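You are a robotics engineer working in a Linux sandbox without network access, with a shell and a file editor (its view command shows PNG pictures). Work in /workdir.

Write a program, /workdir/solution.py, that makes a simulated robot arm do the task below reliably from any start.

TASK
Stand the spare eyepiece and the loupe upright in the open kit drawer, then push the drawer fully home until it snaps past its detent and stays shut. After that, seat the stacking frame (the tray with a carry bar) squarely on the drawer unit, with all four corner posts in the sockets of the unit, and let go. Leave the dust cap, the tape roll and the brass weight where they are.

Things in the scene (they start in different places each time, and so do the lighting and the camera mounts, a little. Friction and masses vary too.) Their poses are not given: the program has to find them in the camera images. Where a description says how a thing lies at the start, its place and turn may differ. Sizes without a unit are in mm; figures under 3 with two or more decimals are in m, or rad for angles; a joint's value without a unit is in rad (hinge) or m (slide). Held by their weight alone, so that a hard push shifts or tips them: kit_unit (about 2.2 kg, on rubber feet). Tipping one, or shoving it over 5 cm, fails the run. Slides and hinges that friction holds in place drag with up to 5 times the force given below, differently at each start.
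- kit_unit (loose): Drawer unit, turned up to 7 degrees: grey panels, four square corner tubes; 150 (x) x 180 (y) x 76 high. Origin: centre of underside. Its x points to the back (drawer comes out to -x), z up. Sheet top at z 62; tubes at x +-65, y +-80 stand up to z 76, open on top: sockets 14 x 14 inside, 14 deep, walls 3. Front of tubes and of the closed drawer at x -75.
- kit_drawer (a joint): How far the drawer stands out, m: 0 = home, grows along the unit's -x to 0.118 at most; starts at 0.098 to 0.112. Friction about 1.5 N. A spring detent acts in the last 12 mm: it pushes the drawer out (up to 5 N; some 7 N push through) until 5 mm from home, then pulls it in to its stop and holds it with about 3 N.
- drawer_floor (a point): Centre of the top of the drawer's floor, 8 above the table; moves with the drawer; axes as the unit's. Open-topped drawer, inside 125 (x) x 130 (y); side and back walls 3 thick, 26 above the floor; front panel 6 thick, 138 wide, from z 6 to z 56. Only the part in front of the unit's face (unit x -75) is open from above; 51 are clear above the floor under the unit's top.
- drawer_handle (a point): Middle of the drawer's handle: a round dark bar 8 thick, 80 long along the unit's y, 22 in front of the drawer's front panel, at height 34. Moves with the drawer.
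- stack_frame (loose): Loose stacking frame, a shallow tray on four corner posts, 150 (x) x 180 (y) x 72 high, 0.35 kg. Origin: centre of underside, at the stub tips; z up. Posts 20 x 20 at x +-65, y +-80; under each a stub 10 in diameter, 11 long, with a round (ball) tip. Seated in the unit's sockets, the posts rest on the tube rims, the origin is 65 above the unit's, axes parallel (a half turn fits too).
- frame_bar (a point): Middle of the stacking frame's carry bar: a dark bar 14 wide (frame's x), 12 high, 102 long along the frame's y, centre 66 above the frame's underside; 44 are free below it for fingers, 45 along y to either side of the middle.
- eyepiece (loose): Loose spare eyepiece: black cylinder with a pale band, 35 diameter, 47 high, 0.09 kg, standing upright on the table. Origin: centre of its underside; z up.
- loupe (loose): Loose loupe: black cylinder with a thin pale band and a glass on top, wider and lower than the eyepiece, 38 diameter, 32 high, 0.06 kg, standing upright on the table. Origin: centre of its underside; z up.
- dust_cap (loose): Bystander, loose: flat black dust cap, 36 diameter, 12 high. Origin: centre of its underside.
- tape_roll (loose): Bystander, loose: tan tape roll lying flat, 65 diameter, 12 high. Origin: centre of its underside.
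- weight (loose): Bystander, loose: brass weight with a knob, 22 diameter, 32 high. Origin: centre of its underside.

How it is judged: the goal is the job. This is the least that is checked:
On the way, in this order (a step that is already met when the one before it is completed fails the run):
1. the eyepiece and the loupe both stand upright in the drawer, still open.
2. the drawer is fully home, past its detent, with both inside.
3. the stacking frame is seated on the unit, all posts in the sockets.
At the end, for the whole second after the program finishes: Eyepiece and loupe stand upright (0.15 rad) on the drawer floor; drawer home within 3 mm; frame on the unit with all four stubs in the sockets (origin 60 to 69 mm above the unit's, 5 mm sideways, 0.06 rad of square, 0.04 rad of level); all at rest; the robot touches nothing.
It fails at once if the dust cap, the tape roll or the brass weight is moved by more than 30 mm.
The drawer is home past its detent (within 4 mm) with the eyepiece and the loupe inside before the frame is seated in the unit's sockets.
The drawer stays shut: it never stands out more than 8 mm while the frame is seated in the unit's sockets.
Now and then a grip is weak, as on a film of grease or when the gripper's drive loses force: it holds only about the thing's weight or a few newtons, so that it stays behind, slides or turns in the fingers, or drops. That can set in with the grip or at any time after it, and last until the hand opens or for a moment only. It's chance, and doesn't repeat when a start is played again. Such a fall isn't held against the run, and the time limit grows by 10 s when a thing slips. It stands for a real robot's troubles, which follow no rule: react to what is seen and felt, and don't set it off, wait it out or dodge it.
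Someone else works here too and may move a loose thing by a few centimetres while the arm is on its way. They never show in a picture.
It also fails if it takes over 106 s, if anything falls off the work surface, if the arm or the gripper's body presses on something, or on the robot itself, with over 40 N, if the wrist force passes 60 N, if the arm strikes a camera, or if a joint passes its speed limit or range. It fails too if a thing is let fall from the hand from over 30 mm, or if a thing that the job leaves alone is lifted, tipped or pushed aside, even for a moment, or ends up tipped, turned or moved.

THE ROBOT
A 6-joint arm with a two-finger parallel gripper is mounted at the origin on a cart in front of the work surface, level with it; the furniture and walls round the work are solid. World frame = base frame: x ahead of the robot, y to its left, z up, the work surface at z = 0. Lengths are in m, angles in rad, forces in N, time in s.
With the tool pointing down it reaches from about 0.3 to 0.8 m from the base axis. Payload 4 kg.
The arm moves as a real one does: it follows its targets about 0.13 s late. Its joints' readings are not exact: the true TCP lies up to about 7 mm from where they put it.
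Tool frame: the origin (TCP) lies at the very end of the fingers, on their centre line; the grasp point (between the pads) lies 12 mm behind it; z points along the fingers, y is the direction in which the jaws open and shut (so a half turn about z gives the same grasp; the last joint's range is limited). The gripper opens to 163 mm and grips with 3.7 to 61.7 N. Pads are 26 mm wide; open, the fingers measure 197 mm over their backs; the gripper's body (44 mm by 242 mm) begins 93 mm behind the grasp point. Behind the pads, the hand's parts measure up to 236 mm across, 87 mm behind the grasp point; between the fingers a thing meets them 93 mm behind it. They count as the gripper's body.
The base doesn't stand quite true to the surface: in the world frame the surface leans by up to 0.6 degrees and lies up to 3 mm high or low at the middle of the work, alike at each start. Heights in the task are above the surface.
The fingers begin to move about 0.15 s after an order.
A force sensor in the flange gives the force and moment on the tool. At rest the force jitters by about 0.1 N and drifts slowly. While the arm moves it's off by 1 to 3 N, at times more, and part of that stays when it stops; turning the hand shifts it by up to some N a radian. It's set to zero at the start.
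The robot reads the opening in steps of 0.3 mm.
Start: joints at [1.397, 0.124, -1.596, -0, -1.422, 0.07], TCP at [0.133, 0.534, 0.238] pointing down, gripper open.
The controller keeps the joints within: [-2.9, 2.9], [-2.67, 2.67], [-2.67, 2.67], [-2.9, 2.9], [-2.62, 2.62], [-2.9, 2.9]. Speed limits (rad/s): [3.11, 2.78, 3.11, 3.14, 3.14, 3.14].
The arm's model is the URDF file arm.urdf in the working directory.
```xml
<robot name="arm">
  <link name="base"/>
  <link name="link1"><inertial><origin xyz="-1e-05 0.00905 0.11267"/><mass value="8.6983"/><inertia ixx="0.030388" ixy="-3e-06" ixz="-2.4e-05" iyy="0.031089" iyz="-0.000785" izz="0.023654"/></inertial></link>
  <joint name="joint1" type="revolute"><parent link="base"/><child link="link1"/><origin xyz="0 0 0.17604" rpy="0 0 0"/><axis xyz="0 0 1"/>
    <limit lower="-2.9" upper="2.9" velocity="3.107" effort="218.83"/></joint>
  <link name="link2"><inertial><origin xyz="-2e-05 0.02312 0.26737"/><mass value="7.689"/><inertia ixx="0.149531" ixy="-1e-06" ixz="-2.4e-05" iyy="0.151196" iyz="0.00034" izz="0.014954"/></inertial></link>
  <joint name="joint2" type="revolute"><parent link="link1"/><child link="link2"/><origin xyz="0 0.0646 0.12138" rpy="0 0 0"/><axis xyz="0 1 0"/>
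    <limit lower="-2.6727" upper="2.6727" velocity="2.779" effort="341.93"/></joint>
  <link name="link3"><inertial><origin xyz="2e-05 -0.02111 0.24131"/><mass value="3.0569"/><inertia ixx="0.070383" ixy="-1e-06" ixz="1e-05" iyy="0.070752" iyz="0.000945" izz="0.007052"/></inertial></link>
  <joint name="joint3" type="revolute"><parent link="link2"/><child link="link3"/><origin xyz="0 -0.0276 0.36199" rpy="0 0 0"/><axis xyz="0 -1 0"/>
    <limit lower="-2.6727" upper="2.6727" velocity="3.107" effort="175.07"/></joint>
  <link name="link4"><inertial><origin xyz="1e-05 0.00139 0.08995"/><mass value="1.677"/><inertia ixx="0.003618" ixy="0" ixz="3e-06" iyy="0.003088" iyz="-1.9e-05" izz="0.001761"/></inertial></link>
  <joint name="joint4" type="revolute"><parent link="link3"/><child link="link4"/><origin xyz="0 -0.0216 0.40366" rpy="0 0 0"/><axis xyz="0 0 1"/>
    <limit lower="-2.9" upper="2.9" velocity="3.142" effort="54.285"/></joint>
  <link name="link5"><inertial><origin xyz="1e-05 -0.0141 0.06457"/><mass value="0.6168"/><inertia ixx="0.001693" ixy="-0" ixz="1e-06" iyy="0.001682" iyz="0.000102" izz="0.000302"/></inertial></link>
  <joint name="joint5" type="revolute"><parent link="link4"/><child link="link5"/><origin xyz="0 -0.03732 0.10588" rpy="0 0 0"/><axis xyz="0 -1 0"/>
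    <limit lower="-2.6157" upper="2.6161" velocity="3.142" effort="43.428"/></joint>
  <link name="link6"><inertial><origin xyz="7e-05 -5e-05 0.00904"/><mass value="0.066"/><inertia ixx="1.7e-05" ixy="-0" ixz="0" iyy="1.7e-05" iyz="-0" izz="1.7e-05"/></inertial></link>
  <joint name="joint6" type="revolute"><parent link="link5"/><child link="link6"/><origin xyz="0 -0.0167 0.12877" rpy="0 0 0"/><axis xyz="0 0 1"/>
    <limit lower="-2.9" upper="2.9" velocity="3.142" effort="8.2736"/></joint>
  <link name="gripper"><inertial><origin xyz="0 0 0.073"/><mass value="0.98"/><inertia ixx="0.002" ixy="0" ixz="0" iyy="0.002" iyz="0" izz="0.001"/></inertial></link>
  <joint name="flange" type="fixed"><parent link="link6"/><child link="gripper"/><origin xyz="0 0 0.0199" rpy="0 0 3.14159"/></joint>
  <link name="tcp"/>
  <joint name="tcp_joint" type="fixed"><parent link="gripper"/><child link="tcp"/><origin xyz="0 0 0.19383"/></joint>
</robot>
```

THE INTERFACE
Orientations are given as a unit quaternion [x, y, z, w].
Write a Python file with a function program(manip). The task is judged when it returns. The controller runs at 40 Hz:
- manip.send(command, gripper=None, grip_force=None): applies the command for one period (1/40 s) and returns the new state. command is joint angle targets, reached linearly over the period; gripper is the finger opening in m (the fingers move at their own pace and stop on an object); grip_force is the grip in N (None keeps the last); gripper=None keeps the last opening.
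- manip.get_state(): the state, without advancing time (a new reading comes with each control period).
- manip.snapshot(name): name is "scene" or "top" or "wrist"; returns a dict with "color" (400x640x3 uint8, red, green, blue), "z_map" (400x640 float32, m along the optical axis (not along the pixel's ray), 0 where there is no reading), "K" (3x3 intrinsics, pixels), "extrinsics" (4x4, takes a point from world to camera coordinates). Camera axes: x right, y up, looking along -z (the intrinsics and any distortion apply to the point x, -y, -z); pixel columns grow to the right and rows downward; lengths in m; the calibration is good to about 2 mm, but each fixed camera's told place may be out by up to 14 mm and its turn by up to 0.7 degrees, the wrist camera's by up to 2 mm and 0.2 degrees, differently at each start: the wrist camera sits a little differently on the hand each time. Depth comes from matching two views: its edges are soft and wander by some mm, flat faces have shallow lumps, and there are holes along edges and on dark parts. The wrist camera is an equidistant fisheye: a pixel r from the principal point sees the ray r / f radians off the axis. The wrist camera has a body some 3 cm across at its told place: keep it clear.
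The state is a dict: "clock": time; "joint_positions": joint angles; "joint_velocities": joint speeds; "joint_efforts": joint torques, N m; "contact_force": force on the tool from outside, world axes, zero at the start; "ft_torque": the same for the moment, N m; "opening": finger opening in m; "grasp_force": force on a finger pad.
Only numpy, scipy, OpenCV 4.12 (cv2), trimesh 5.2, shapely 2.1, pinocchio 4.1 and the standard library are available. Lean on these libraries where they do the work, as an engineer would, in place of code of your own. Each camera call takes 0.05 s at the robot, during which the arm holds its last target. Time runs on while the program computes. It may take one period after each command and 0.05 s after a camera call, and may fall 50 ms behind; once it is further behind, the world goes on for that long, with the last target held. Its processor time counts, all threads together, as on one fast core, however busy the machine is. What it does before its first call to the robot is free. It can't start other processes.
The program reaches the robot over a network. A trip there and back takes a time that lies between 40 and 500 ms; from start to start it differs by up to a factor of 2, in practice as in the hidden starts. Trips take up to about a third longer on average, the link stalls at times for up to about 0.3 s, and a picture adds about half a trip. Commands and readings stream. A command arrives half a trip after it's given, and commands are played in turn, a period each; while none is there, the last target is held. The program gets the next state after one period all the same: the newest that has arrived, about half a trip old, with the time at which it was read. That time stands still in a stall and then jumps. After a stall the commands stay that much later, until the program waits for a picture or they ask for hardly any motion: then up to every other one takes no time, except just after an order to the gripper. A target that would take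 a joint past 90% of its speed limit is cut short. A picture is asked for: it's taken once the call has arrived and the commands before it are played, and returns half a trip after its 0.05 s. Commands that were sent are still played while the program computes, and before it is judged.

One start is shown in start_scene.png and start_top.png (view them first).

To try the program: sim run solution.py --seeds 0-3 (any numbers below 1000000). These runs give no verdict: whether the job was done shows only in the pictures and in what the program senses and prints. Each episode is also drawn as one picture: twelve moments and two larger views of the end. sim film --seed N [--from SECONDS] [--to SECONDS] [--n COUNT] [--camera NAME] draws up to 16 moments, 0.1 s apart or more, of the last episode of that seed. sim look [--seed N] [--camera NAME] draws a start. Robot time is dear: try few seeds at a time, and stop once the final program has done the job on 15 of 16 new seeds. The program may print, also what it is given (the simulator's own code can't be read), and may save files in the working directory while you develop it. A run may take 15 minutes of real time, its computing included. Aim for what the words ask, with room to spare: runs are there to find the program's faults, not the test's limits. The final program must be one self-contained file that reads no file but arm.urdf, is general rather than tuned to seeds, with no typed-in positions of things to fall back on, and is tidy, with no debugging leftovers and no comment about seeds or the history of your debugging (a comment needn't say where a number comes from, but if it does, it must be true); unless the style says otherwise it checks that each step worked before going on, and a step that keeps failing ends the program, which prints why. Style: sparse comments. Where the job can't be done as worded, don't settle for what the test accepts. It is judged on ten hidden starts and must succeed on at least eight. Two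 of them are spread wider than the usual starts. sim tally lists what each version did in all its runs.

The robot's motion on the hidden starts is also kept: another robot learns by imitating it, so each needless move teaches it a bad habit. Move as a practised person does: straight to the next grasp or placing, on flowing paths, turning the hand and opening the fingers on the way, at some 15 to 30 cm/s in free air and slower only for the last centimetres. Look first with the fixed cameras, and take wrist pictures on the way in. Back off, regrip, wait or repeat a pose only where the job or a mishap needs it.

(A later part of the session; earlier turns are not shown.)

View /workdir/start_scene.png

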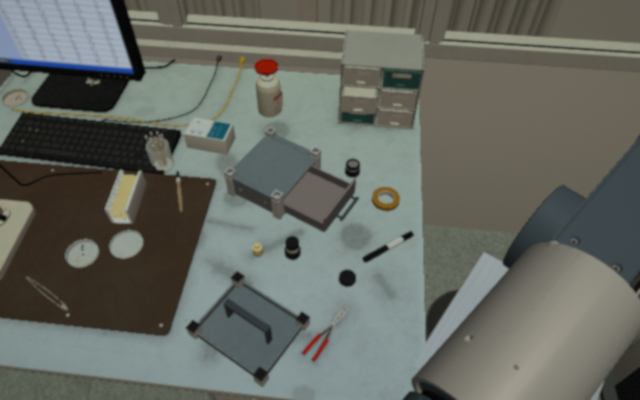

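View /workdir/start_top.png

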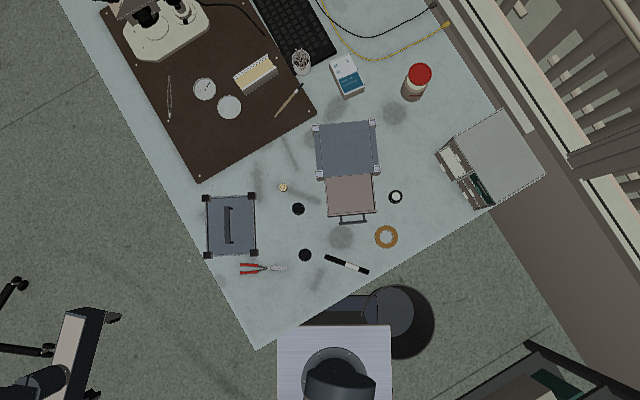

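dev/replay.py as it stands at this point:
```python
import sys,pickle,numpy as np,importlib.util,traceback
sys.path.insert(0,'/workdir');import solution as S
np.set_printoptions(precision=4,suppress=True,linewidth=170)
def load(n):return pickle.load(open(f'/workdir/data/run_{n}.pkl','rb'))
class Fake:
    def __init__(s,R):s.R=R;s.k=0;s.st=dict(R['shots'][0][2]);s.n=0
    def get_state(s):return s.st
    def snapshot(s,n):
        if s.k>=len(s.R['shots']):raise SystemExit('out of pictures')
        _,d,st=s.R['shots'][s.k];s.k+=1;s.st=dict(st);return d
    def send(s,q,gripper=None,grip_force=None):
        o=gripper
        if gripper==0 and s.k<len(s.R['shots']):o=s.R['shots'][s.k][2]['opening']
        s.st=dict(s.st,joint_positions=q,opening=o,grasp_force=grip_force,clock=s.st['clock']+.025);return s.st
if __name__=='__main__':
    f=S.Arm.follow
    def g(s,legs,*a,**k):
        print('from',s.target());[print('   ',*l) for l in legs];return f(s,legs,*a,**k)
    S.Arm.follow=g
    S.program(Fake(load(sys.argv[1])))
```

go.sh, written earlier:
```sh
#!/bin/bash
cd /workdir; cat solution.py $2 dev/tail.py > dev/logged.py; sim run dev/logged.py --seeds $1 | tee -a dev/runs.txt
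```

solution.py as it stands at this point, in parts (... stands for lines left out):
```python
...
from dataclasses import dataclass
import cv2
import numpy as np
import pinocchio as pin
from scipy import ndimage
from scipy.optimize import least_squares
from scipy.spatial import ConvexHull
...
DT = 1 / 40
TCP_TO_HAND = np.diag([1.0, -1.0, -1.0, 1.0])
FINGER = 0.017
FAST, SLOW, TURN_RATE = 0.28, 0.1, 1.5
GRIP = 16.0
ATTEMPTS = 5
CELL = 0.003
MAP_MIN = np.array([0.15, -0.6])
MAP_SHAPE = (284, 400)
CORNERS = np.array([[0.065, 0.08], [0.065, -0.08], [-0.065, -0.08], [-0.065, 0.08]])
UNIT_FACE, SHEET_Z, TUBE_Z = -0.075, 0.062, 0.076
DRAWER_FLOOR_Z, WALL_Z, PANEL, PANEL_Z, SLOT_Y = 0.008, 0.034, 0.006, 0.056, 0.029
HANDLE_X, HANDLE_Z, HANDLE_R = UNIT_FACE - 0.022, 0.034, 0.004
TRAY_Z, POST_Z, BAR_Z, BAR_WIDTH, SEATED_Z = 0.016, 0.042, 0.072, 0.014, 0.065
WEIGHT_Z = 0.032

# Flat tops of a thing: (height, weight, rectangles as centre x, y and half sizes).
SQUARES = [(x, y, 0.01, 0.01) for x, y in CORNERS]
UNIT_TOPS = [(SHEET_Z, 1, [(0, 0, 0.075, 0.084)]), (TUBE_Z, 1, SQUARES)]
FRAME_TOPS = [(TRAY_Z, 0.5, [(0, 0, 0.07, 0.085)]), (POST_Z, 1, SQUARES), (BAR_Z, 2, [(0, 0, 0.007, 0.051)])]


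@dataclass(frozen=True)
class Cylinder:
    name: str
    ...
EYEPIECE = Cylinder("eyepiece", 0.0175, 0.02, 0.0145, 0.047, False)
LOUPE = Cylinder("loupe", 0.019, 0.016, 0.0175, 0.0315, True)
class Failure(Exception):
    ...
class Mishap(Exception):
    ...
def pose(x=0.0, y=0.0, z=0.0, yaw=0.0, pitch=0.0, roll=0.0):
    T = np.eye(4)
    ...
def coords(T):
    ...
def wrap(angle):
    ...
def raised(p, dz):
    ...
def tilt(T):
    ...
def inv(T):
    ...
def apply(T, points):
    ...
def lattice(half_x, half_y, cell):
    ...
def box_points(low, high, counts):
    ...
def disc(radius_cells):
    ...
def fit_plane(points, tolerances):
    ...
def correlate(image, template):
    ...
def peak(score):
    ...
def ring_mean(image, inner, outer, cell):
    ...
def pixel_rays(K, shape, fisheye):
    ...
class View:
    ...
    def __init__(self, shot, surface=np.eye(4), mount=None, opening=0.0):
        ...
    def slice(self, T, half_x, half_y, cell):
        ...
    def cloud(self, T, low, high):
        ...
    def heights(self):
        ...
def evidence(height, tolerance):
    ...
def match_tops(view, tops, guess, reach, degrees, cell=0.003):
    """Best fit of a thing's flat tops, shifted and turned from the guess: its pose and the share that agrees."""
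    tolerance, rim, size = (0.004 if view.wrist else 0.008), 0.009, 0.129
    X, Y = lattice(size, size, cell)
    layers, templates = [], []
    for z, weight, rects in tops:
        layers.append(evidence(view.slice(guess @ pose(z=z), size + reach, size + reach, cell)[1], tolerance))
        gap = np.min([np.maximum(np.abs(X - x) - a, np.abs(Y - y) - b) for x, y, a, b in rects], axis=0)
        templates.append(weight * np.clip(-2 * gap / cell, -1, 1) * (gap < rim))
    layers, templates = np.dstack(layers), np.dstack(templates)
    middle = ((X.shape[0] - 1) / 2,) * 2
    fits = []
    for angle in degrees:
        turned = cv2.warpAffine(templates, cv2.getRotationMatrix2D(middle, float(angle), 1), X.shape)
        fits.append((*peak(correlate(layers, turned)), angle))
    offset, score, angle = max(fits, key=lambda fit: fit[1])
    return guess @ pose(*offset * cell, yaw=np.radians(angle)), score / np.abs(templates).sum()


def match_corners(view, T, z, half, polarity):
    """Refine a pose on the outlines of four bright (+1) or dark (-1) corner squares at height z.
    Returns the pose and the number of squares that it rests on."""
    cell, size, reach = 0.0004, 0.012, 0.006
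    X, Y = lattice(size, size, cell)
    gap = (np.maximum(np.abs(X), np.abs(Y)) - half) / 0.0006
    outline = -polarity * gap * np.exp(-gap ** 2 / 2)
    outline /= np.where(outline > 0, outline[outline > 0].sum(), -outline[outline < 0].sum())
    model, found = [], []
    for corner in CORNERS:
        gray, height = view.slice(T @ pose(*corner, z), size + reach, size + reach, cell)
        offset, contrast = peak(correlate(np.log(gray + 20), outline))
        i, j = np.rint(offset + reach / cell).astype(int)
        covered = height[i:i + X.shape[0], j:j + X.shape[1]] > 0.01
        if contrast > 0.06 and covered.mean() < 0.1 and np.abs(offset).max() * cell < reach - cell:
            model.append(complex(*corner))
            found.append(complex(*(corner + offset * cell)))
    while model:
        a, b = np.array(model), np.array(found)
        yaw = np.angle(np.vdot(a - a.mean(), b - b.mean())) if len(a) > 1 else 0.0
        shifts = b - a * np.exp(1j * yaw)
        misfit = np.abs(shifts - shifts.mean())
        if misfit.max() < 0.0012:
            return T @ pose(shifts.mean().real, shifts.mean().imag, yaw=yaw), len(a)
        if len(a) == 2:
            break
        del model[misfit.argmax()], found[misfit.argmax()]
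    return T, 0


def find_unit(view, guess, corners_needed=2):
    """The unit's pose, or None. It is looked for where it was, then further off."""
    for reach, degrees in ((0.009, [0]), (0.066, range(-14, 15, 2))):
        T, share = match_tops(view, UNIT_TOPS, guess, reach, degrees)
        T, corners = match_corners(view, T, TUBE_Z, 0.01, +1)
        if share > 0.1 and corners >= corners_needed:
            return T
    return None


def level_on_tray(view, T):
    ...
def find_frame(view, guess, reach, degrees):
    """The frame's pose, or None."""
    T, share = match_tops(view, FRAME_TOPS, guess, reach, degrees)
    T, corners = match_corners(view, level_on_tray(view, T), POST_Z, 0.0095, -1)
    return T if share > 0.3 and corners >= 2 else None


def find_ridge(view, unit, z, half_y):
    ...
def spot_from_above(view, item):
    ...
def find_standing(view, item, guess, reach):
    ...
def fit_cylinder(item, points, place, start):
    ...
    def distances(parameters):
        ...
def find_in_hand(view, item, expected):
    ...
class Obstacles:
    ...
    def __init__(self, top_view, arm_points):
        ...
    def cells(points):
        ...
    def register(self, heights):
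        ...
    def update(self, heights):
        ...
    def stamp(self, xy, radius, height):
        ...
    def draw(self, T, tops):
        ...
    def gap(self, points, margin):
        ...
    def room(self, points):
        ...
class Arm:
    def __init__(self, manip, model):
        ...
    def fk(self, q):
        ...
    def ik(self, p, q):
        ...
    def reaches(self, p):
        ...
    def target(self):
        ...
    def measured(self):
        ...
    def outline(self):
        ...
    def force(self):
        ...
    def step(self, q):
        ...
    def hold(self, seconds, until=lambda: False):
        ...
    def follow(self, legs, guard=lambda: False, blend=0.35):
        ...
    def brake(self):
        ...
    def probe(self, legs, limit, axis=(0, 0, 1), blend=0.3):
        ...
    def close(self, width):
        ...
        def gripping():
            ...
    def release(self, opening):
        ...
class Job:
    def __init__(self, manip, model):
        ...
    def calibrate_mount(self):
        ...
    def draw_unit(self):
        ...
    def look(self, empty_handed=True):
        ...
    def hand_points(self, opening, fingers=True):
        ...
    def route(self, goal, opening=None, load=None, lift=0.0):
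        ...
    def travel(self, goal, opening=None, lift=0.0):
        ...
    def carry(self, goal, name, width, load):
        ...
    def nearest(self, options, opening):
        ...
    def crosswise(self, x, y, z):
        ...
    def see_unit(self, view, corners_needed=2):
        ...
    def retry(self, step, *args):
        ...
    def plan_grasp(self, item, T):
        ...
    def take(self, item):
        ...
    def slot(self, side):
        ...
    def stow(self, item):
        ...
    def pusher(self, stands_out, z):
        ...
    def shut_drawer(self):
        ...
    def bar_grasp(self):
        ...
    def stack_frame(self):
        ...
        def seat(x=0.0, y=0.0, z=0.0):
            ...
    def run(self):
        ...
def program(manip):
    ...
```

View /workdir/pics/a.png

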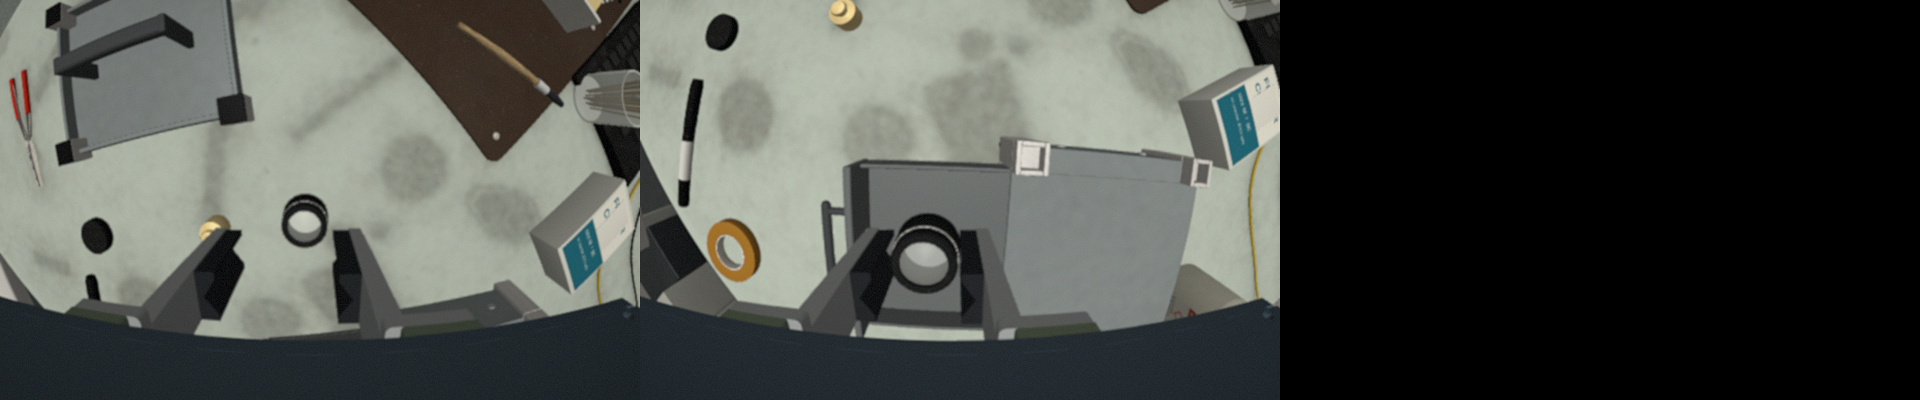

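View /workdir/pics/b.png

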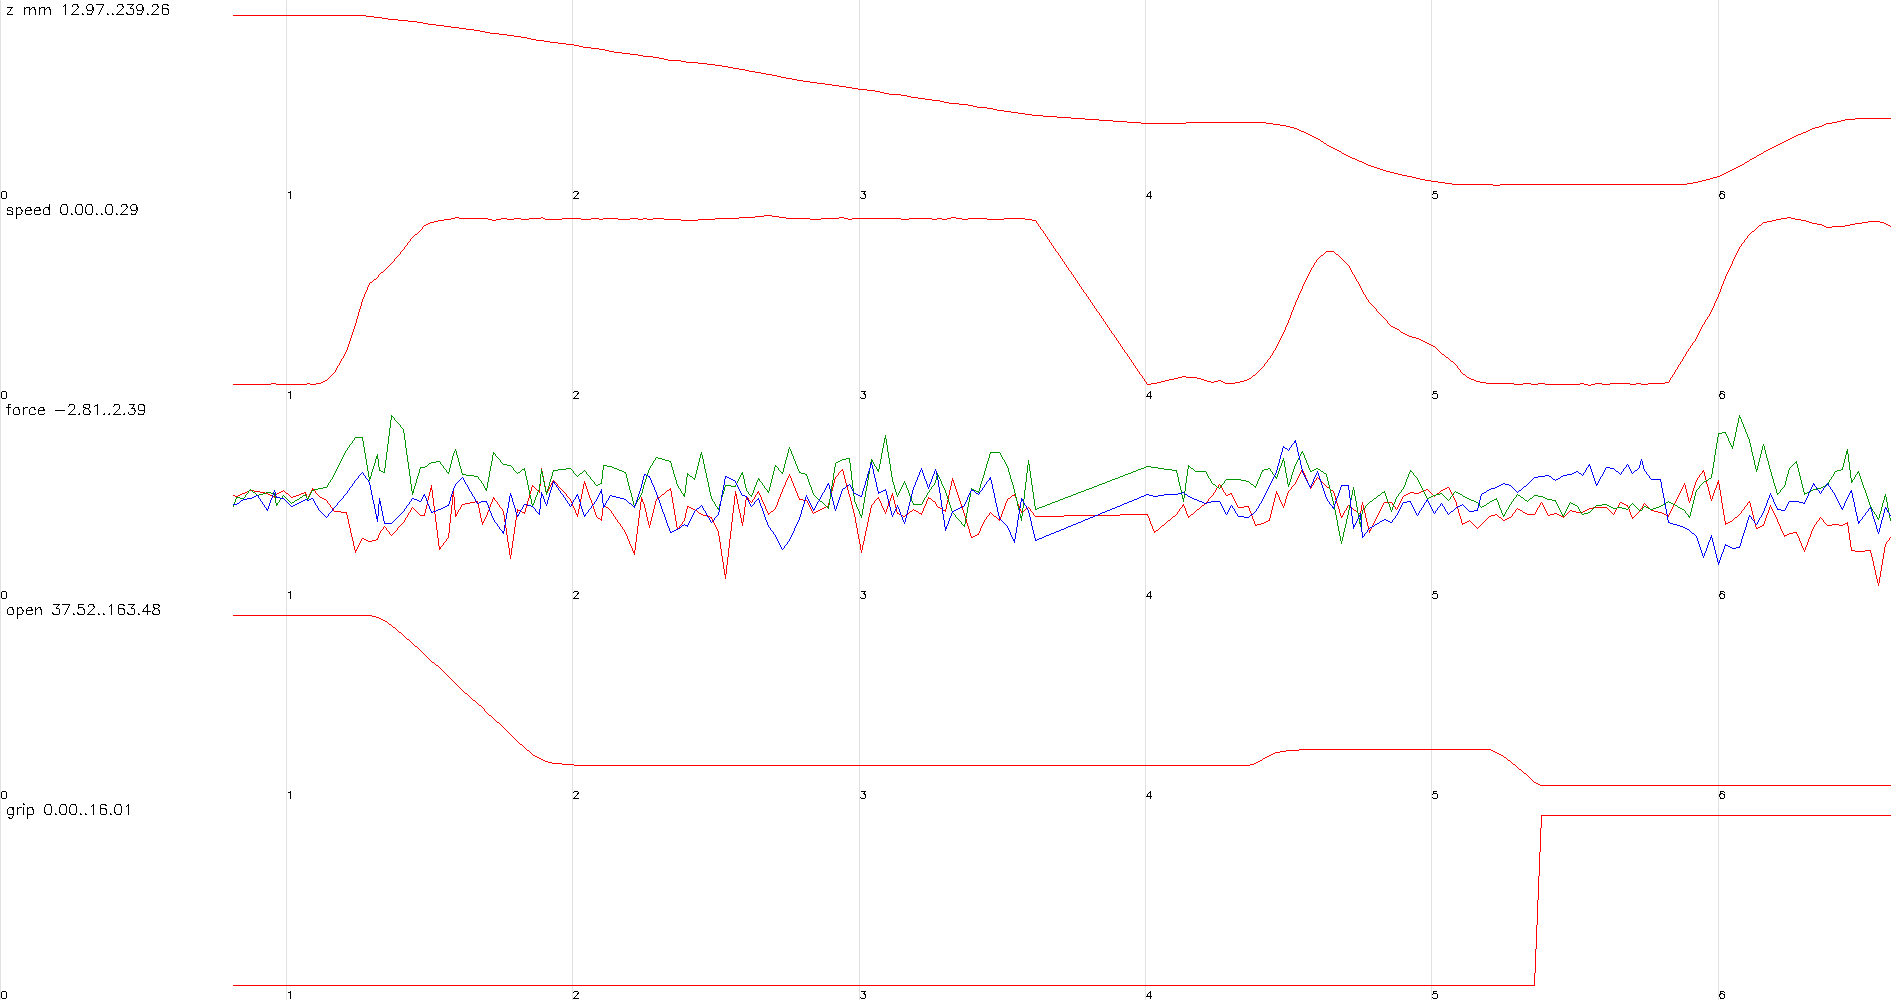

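```bash
cd /workdir; cat > dev/dbg.py <<'E'
from replay import *
import cv2
def view(R,k):
    c=[c for c in R['calls'] if c[1]==k]
    return S.View(R['shots'][k][1],c[0][5] if c else np.eye(4),R['mount'],R['shots'][k][2]['opening'])
def corners(v,T,z):
    o=[]
    for c in S.CORNERS:
        g,h=v.slice(T@S.pose(*c,z),.02,.02,.0001);g=cv2.cvtColor(np.clip(g*1.3,0,255).astype('u1'),8);g[h>.01,0]=255;cv2.rectangle(g,(100,100),(300,300),(0,0,255));o.append(g)
    return np.hstack(o)
if __name__=='__main__':
    R=load(sys.argv[1]);k=int(sys.argv[2]);v=view(R,k);kind=sys.argv[3]
    g=[c for c in R['calls'] if c[1]==k and c[0]=='find_'+kind][0][3][0];print(S.coords(g));rows=[]
    for reach,deg in((.009,[0]),(.066,range(-14,15,2))):
        tops,z,h,p=(S.UNIT_TOPS,S.TUBE_Z,.01,1) if kind=='unit' else (S.FRAME_TOPS,S.POST_Z,.0095,-1)
        T,sh=S.match_tops(v,tops,g,reach,deg)
        if kind=='frame':T=S.level_on_tray(v,T)
        T2,n=S.match_corners(v,T,z,h,p);print(S.coords(T),sh,S.coords(T2),n);rows.append(corners(v,T2,z))
    cv2.imwrite('pics/b.png',np.vstack(rows))
E
python3 dev/dbg.py 63ea23b 3 unit
```

View /workdir/pics/b.png

```text
[ 0.6922 -0.1729  0.     -0.0698  0.      0.    ]
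[ 0.6918 -0.1723  0.     -0.0698  0.      0.    ] 0.5877029544849613 [ 0.6943 -0.1728  0.     -0.0698  0.      0.    ] 1
[ 0.6918 -0.1723  0.     -0.0698  0.      0.    ] 0.5877029544849613 [ 0.6943 -0.1728  0.     -0.0698  0.      0.    ] 1
```

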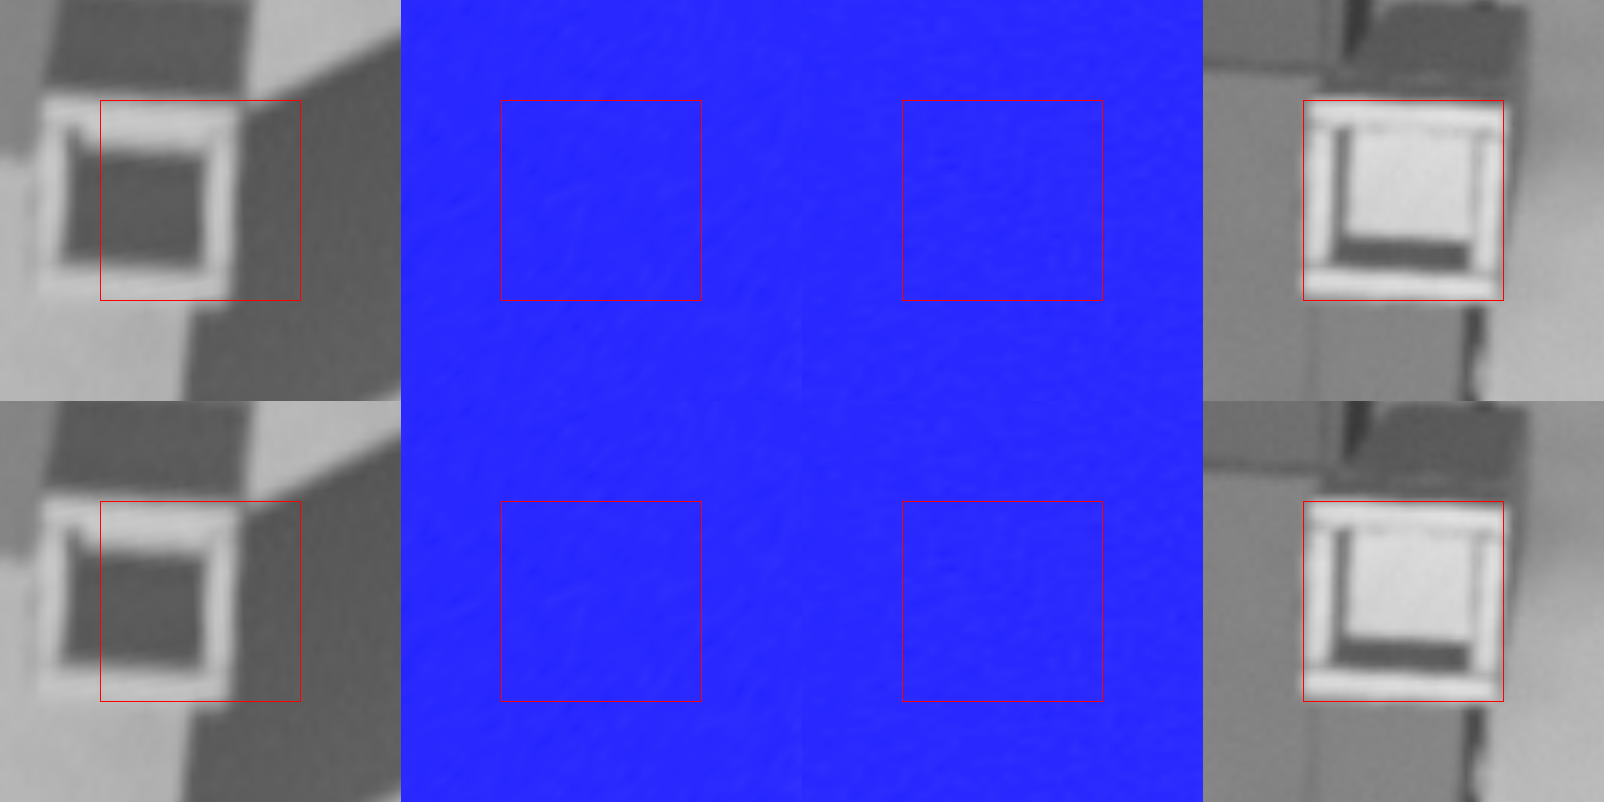

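```bash
cd /workdir; cat > dev/v.py <<'E'
from dbg import *
R=load('63ea23b');v=view(R,3);T=S.pose(.6881,-.1738,0,-.12)
o=[]
for z in (.062,.076):
    g,h=v.slice(T@S.pose(z=z),.13,.13,.0005);e=S.evidence(h,.004);im=cv2.cvtColor(g.astype('u1'),8);im[e>0,1]=200;im[e<0,2]=200
    cv2.rectangle(im,(260-168,260-150),(260+168,260+150),(255,0,0));o.append(im)
cv2.imwrite('pics/b.png',np.hstack(o))
for a in range(-6,7,2):
    t,sh=S.match_tops(v,S.UNIT_TOPS,S.pose(.6922,-.1729,0,-.0698),.021,[a]);print(S.coords(t),sh)
E
python3 dev/v.py
```

View /workdir/pics/b.png

```text
[ 0.6887 -0.1706  0.     -0.1745  0.      0.    ] 0.5718206223383018
[ 0.6892 -0.1718  0.     -0.1396  0.      0.    ] 0.5856213583602276
[ 0.6903 -0.1722  0.     -0.1047  0.      0.    ] 0.5869377162629758
[ 0.6919 -0.1723  0.     -0.0698  0.      0.    ] 0.58663827521959
[ 0.6934 -0.1709  0.     -0.0349  0.      0.    ] 0.5673594186684854
[ 0.6945 -0.1705  0.      0.     -0.      0.    ] 0.5553264765146726
[ 0.6949 -0.171   0.      0.0349 -0.      0.    ] 0.5402133790362157
```

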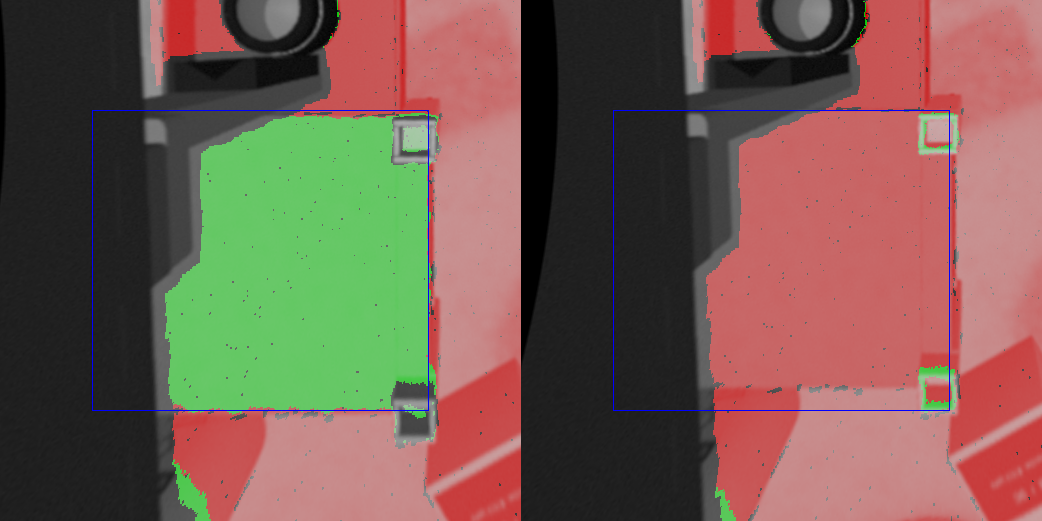

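```bash
cd /workdir; cat > dev/ed.py <<'E'
s=open('/workdir/solution.py').read()
def rep(a,b,n=1):
    global s
    assert s.count(a)==n,(s.count(a),a);s=s.replace(a,b)
def between(a,b,new):
    global s
    i=s.index(a);j=s.index(b,i);s=s[:i]+new+s[j:]
def save():open('/workdir/solution.py','w').write(s)
E
cat > dev/e.py <<'E'
from ed import *
rep("""    middle = ((X.shape""","""    area = np.abs(templates).sum()
    if view.wrist:
        # Much of the thing is hidden: what disagrees counts three times as much as what agrees.
        layers, templates = np.dstack([2 * layers, -np.abs(layers)]), np.dstack([templates, np.abs(templates)])
    middle = ((X.shape""")
rep("score / np.abs(templates).sum()","score / area")
rep("""UNIT_TOPS = [(SHEET_Z, 1, [(0, 0, 0.075, 0.084)]), (TUBE_Z, 1, SQUARES)]""","""RIMS = [rim for x, y in CORNERS for d in (-0.008, 0.008) for rim in ((x + d, y, 0.002, 0.01), (x, y + d, 0.01, 0.002))]
UNIT_TOPS = [(SHEET_Z, 1, [(0, 0, 0.075, 0.085)]), (TUBE_Z, 1, RIMS)]""")
rep("cell, size, reach = 0.0004, 0.012, 0.006","cell, size, reach = 0.0004, 0.012, 0.008")
rep("""    outline /= np.where""","""    if polarity > 0:
        inner = gap + 0.003 / 0.0006
        outline += 0.7 * inner * np.exp(-inner ** 2 / 2)
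    outline /= np.where""")
rep("four bright (+1) or dark (-1) corner squares","four bright rims (+1) or dark squares (-1)")
rep("((0.009, [0]), (0.066","((0.012, range(-4, 5, 2)), (0.066")
rep("share > 0.1 and","share > 0.05 and")
rep("share > 0.3 and corners","share > 0.2 and corners")
save()
E
python3 dev/e.py; python3 dev/v.py;  dev/go.sh 0; python3 dev/rep.py $(grep LOG dev/runs.txt | tail -1 | awk '{print $2}')
```

```text
[ 0.687  -0.173   0.     -0.1745  0.      0.    ] 0.5206477699666309
[ 0.6883 -0.1742  0.     -0.1396  0.      0.    ] 0.5457514076302286
[ 0.6898 -0.1746  0.     -0.1047  0.      0.    ] 0.5570129568962717
[ 0.6918 -0.1739  0.     -0.0698  0.      0.    ] 0.5392743549460899
[ 0.6934 -0.1747  0.     -0.0349  0.      0.    ] 0.48525556176320145
[ 0.6939 -0.1746  0.      0.     -0.      0.    ] 0.45414225260416663
[ 0.6933 -0.1739  0.      0.0349 -0.      0.    ] 0.43418602411949525
seed 0: ran (21.36 s, 0.53 s of it while the program computed)
  peaks (forces smoothed over 0.04 s; joint_speed as a share of its limit): {'wrist_N': 6.93, 'joint_speed': 0.42}
  printed:
    6.3 s: the loupe slipped out of the fingers
    Stopped: cannot see
    LOG bebfd4a
seed 0 drawn, picture: /workdir/pics/film_21_0.png
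1 run
mount [ 0.0686 -0.0168  0.1739]
2 3.9 find_standing loupe [ 0.5893  0.0276  0.      0.     -0.      0.    ]
2 3.9 find_unit  None
3 7.3 find_standing loupe [ 0.5869  0.0261  0.      0.     -0.      0.    ]
3 7.3 find_unit  None
4 10.5 find_in_hand loupe [-0.0018  0.     -0.0083  0.     -0.0185 -0.    ]
4 10.5 find_unit  [ 0.69   -0.1757  0.     -0.1185  0.      0.    ]
4 10.5 find_ridge  -0.1803920865058899
5 12.0 find_standing loupe [ 0.5688 -0.1303  0.008   1.4523 -0.      0.    ]
6 13.8 find_standing eyepiece [ 0.4539 -0.3073  0.      0.     -0.      0.    ]
6 13.8 find_unit  [ 0.6892 -0.1768  0.     -0.1196  0.      0.    ]
7 16.9 find_in_hand eyepiece [-0.001   0.     -0.0071  0.      0.0155  0.    ]
7 16.9 find_unit  [ 0.6896 -0.1761  0.     -0.1201  0.      0.    ]
7 16.9 find_ridge  -0.1799362450838089
8 18.4 find_standing eyepiece [ 0.5619 -0.1886  0.008   1.4507 -0.      0.    ]
9 19.9 find_unit  None
```

View /workdir/pics/a.png

View /workdir/pics/b.png

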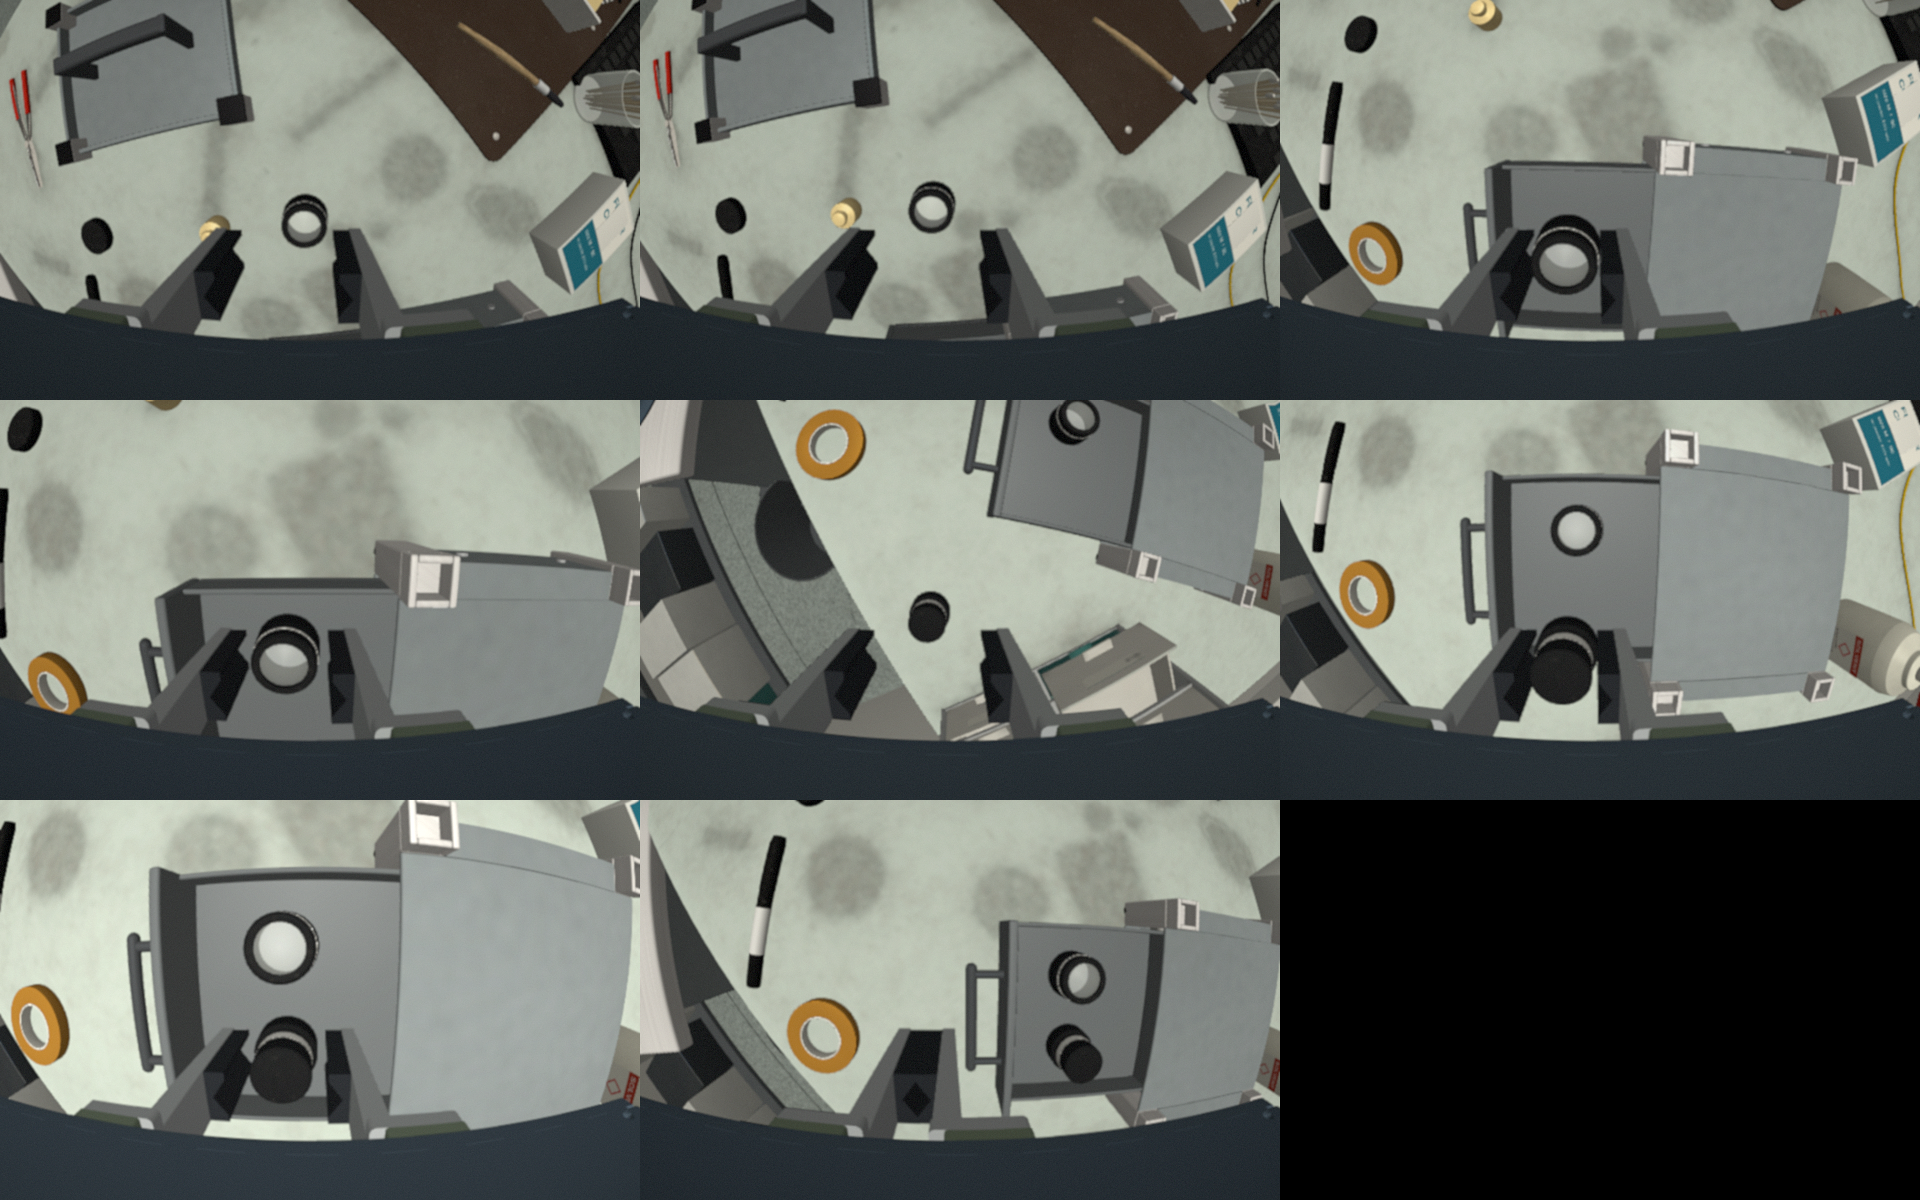

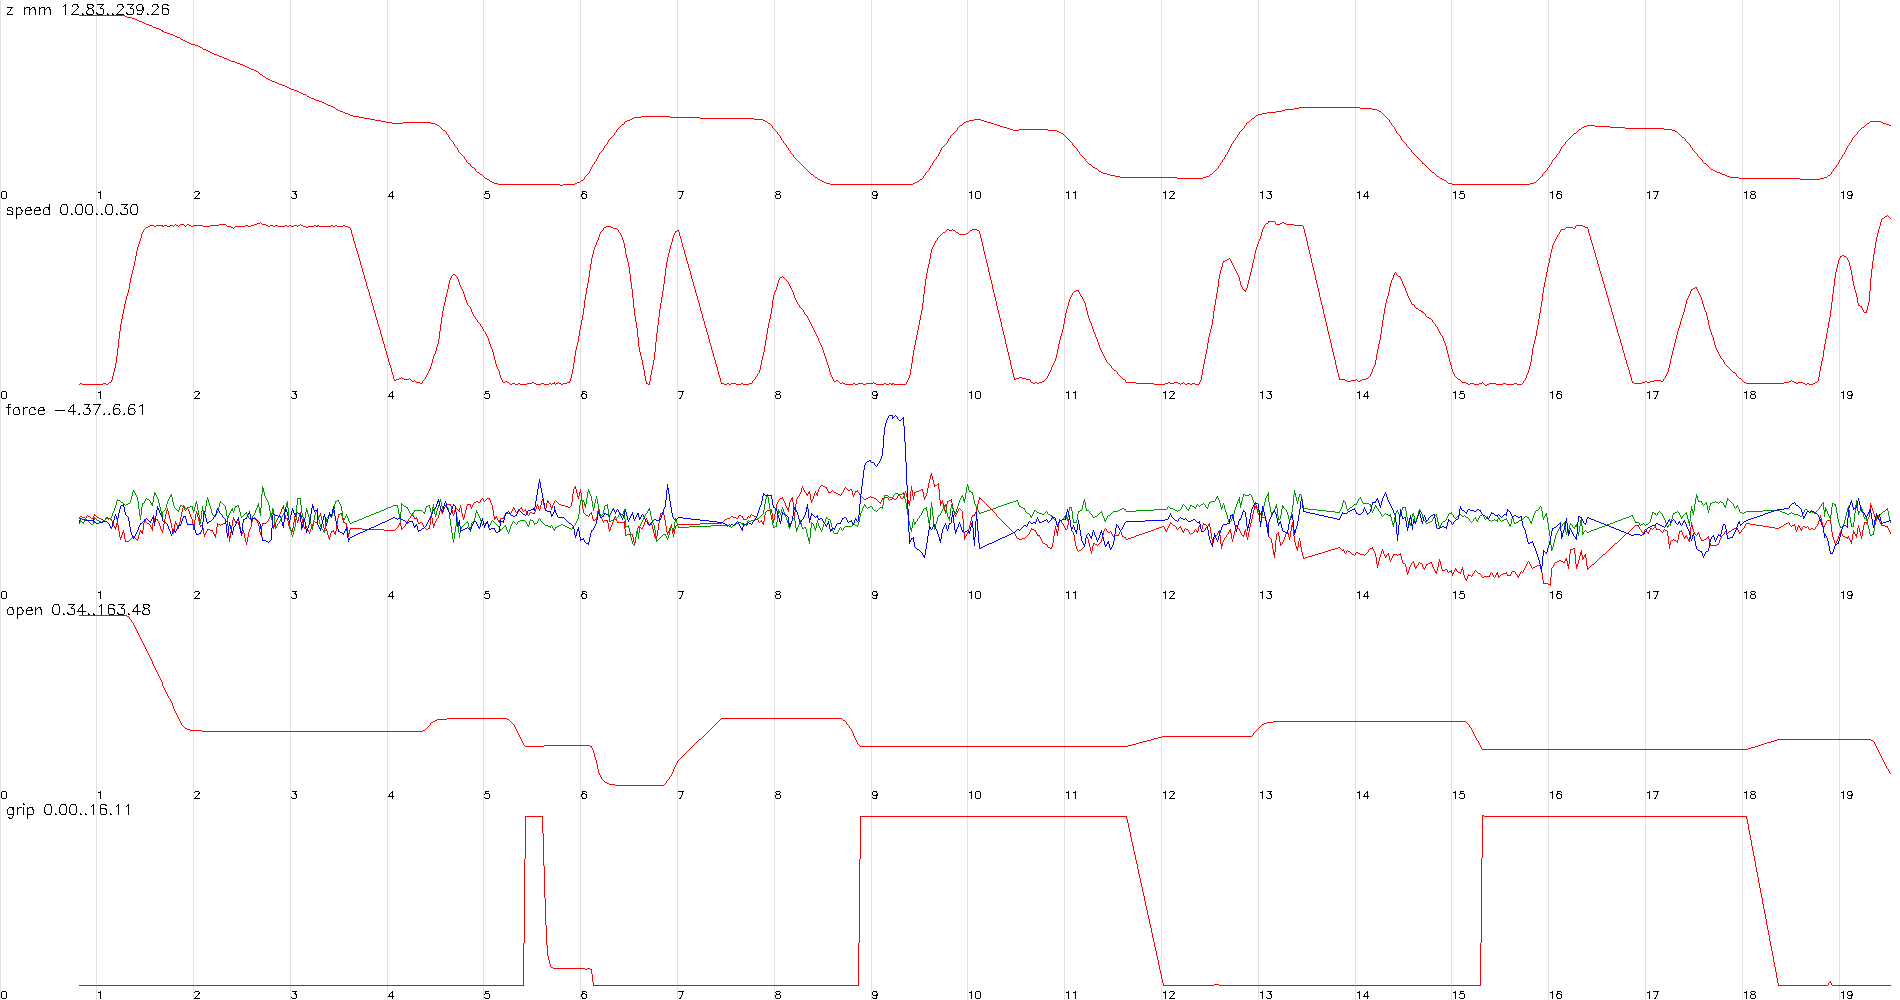

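```bash
cd /workdir; cat > dev/v.py <<'E'
from dbg import *
R=load('bebfd4a');A=S.Arm(Fake(R),S.pin.buildModelFromUrdf('arm.urdf'))
for q,g,s in R['log']:
    if 16.8<s['clock']<19.4:print('%.3f'%s['clock'],A.fk(q)[:3,3]*1000,A.fk(s['joint_positions'])[:3,3]*1000,'%.1f %.2f'%(s['opening']*1000,s['grasp_force']),s['contact_force'].round(1))
E
python3 dev/v.py | awk 'NR%2==0'
```

```text
16.892 [ 560.7242 -190.162    87.1659] [ 559.7931 -192.1343   88.7119] 34.5 16.00 [-0.5 -0.3 -1.1]
16.950 [ 560.7791 -190.0503   86.2413] [ 559.929  -191.9861   88.6537] 34.5 16.00 [-0.8 -0.5 -1.2]
17.000 [ 560.9359 -189.7271   83.1034] [ 560.0634 -191.8285   88.5042] 34.5 16.00 [-0.8 -0.5 -0.9]
17.050 [ 561.1547 -189.2756   77.4131] [ 560.2011 -191.6131   88.2738] 34.5 16.00 [-0.7 -0.3 -0.6]
17.100 [ 561.3203 -188.9184   70.2198] [ 560.3021 -191.3825   88.0055] 34.5 16.00 [-0.6  0.2 -0.5]
17.142 [ 561.3744 -188.7783   62.9069] [ 560.3599 -191.2008   87.7847] 34.5 16.00 [-0.8  0.4 -0.4]
17.200 [ 561.3605 -188.7724   55.867 ] [ 560.335  -191.0686   87.3726] 34.5 16.00 [-0.8 -0.1 -0.6]
17.250 [ 561.3379 -188.7836   48.8772] [ 560.1063 -190.761    86.4231] 34.5 16.00 [-2.  -0.5 -0.2]
17.283 [ 561.307  -188.7921   42.1362] [ 560.405  -189.9669   85.0461] 34.5 16.00 [-1.4  0.2 -0.1]
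17.350 [ 561.2908 -188.8022   36.2851] [ 562.914  -188.4376   80.1483] 34.5 16.00 [-0.9  0.2 -0.3]
17.400 [ 561.2793 -188.8101   31.8279] [ 564.5951 -188.0999   74.5986] 34.5 16.00 [-1.4  0.2 -0.2]
17.450 [ 561.2706 -188.8157   28.6233] [ 564.8967 -188.1442   67.382 ] 34.5 16.00 [-1.5 -0.5 -1. ]
17.500 [ 561.2627 -188.82     26.0386] [ 564.0361 -188.1454   59.1255] 34.5 16.00 [-0.9  0.2 -1. ]
17.550 [ 561.2556 -188.8238   23.7443] [ 562.6141 -188.0374   50.7769] 34.5 16.00 [-1.   1.  -2.1]
17.600 [ 561.2505 -188.8267   22.023 ] [ 561.2653 -187.9297   43.2877] 34.5 16.00 [-1.5  0.8 -2.6]
17.650 [ 561.2479 -188.8283   21.0969] [ 560.4846 -187.9433   37.0997] 34.5 16.00 [-1.2  0.3 -2.2]
17.700 [ 561.2471 -188.8287   20.8097] [ 560.2161 -188.058    32.3199] 34.5 16.00 [-1.8  1.  -1.2]
17.750 [ 561.247  -188.8288   20.7856] [ 560.345  -188.2392   28.8888] 34.5 16.00 [-1.7  0.9 -1.1]
17.800 [ 561.247  -188.8288   20.7856] [ 560.7428 -188.4488   26.4555] 34.5 16.00 [-1.1  0.9 -0.5]
17.825 [ 561.247  -188.8288   20.7856] [ 560.9766 -188.5608   25.4892] 34.5 16.00 [-0.9  0.7 -0.6]
17.900 [ 561.247  -188.8288   20.7856] [ 561.4389 -188.7771   23.2289] 34.5 16.00 [-0.8  0.9 -1.3]
17.950 [ 561.247  -188.8288   20.7856] [ 561.4974 -188.8318   22.2194] 34.5 16.00 [-0.7  0.7 -0.5]
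17.983 [ 561.247  -188.8288   20.7856] [ 561.4759 -188.8364   21.7803] 34.5 16.00 [-1.   0.3 -0.6]
18.042 [ 561.247  -188.8288   20.7856] [ 561.4699 -188.8629   21.4241] 34.5 16.00 [-0.4  0.4 -0.2]
18.375 [ 561.2471 -188.8287   20.8202] [ 561.6317 -188.9553   21.3573] 43.9 0.00 [-0.7  0.4  0.5]
18.475 [ 561.2491 -188.8276   21.4253] [ 561.5997 -188.9442   21.2565] 43.9 0.00 [-0.3  0.2  0.6]
18.533 [ 561.2554 -188.8233   23.7265] [ 561.4507 -188.9155   21.0688] 43.9 0.00 [-0.5  0.2  0.9]
18.583 [ 561.2675 -188.8137   28.627 ] [ 561.2949 -188.8681   20.9022] 43.9 0.00 [-0.5  0.2  0.7]
18.633 [ 561.2997 -188.8025   36.1251] [ 561.1716 -188.8395   20.7683] 43.9 0.00 [-0.6  0.2 -0.1]
18.675 [ 561.3312 -188.7867   45.3201] [ 561.1437 -188.8308   20.7266] 43.9 0.00 [-0.6  0.4  0.4]
18.717 [ 561.3647 -188.77     55.0853] [ 561.146 -188.833   20.74 ] 43.9 0.00 [-0.7  0.4  0.4]
18.783 [ 561.3984 -188.7532   64.8853] [ 561.1243 -188.8205   20.7753] 43.9 0.00 [-0.4  0.5  0.1]
18.833 [ 561.3952 -188.7224   74.6577] [ 560.0186 -188.4963   21.7185] 43.9 0.00 [-0.7  0.9 -0.7]
18.858 [ 560.7327 -188.4405   83.9108] [ 558.9828 -188.2071   22.9224] 43.9 0.00 [-0.4  0.6 -1.1]
18.908 [ 557.9795 -187.3626   91.3992] [ 557.0519 -187.6623   27.3735] 43.9 0.33 [-0.2 -0.1 -2.3]
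18.967 [ 551.8883 -185.0146   95.9029] [ 556.6417 -187.4874   36.6446] 43.9 0.00 [-1.8  0.8 -1.7]
19.017 [ 542.335  -181.3496   97.1418] [ 557.7978 -187.7656   47.2321] 43.9 0.00 [-0.9 -0.6 -1.1]
19.083 [ 530.4127 -176.7839   95.9863] [ 559.6935 -188.2348   62.2959] 43.9 0.00 [-1.4  0.5 -0.6]
19.125 [ 517.6082 -171.8833   93.8017] [ 560.4998 -188.4219   71.1431] 43.9 0.00 [-1.7 -0.6  1.1]
19.175 [ 504.7195 -166.9509   91.448 ] [ 561.0088 -188.5405   80.0368] 43.9 0.00 [-1.3  1.1  0.6]
19.233 [ 491.8346 -162.02     89.0901] [ 559.7595 -188.1746   88.2481] 43.9 0.00 [-1.3  0.7  0.4]
19.283 [ 479.2518 -157.2047   86.7874] [ 556.9761 -187.3943   93.9186] 43.9 0.00 [-0.4 -0.1 -0. ]
19.308 [ 468.181  -152.968    84.7615] [ 554.3856 -186.6179   95.8632] 43.9 0.00 [ 0.1 -0.9  0.4]
19.350 [ 460.08   -149.8679   83.279 ] [ 547.1601 -184.08     97.5351] 41.9 0.00 [ 0.3 -1.1 -0.7]
```

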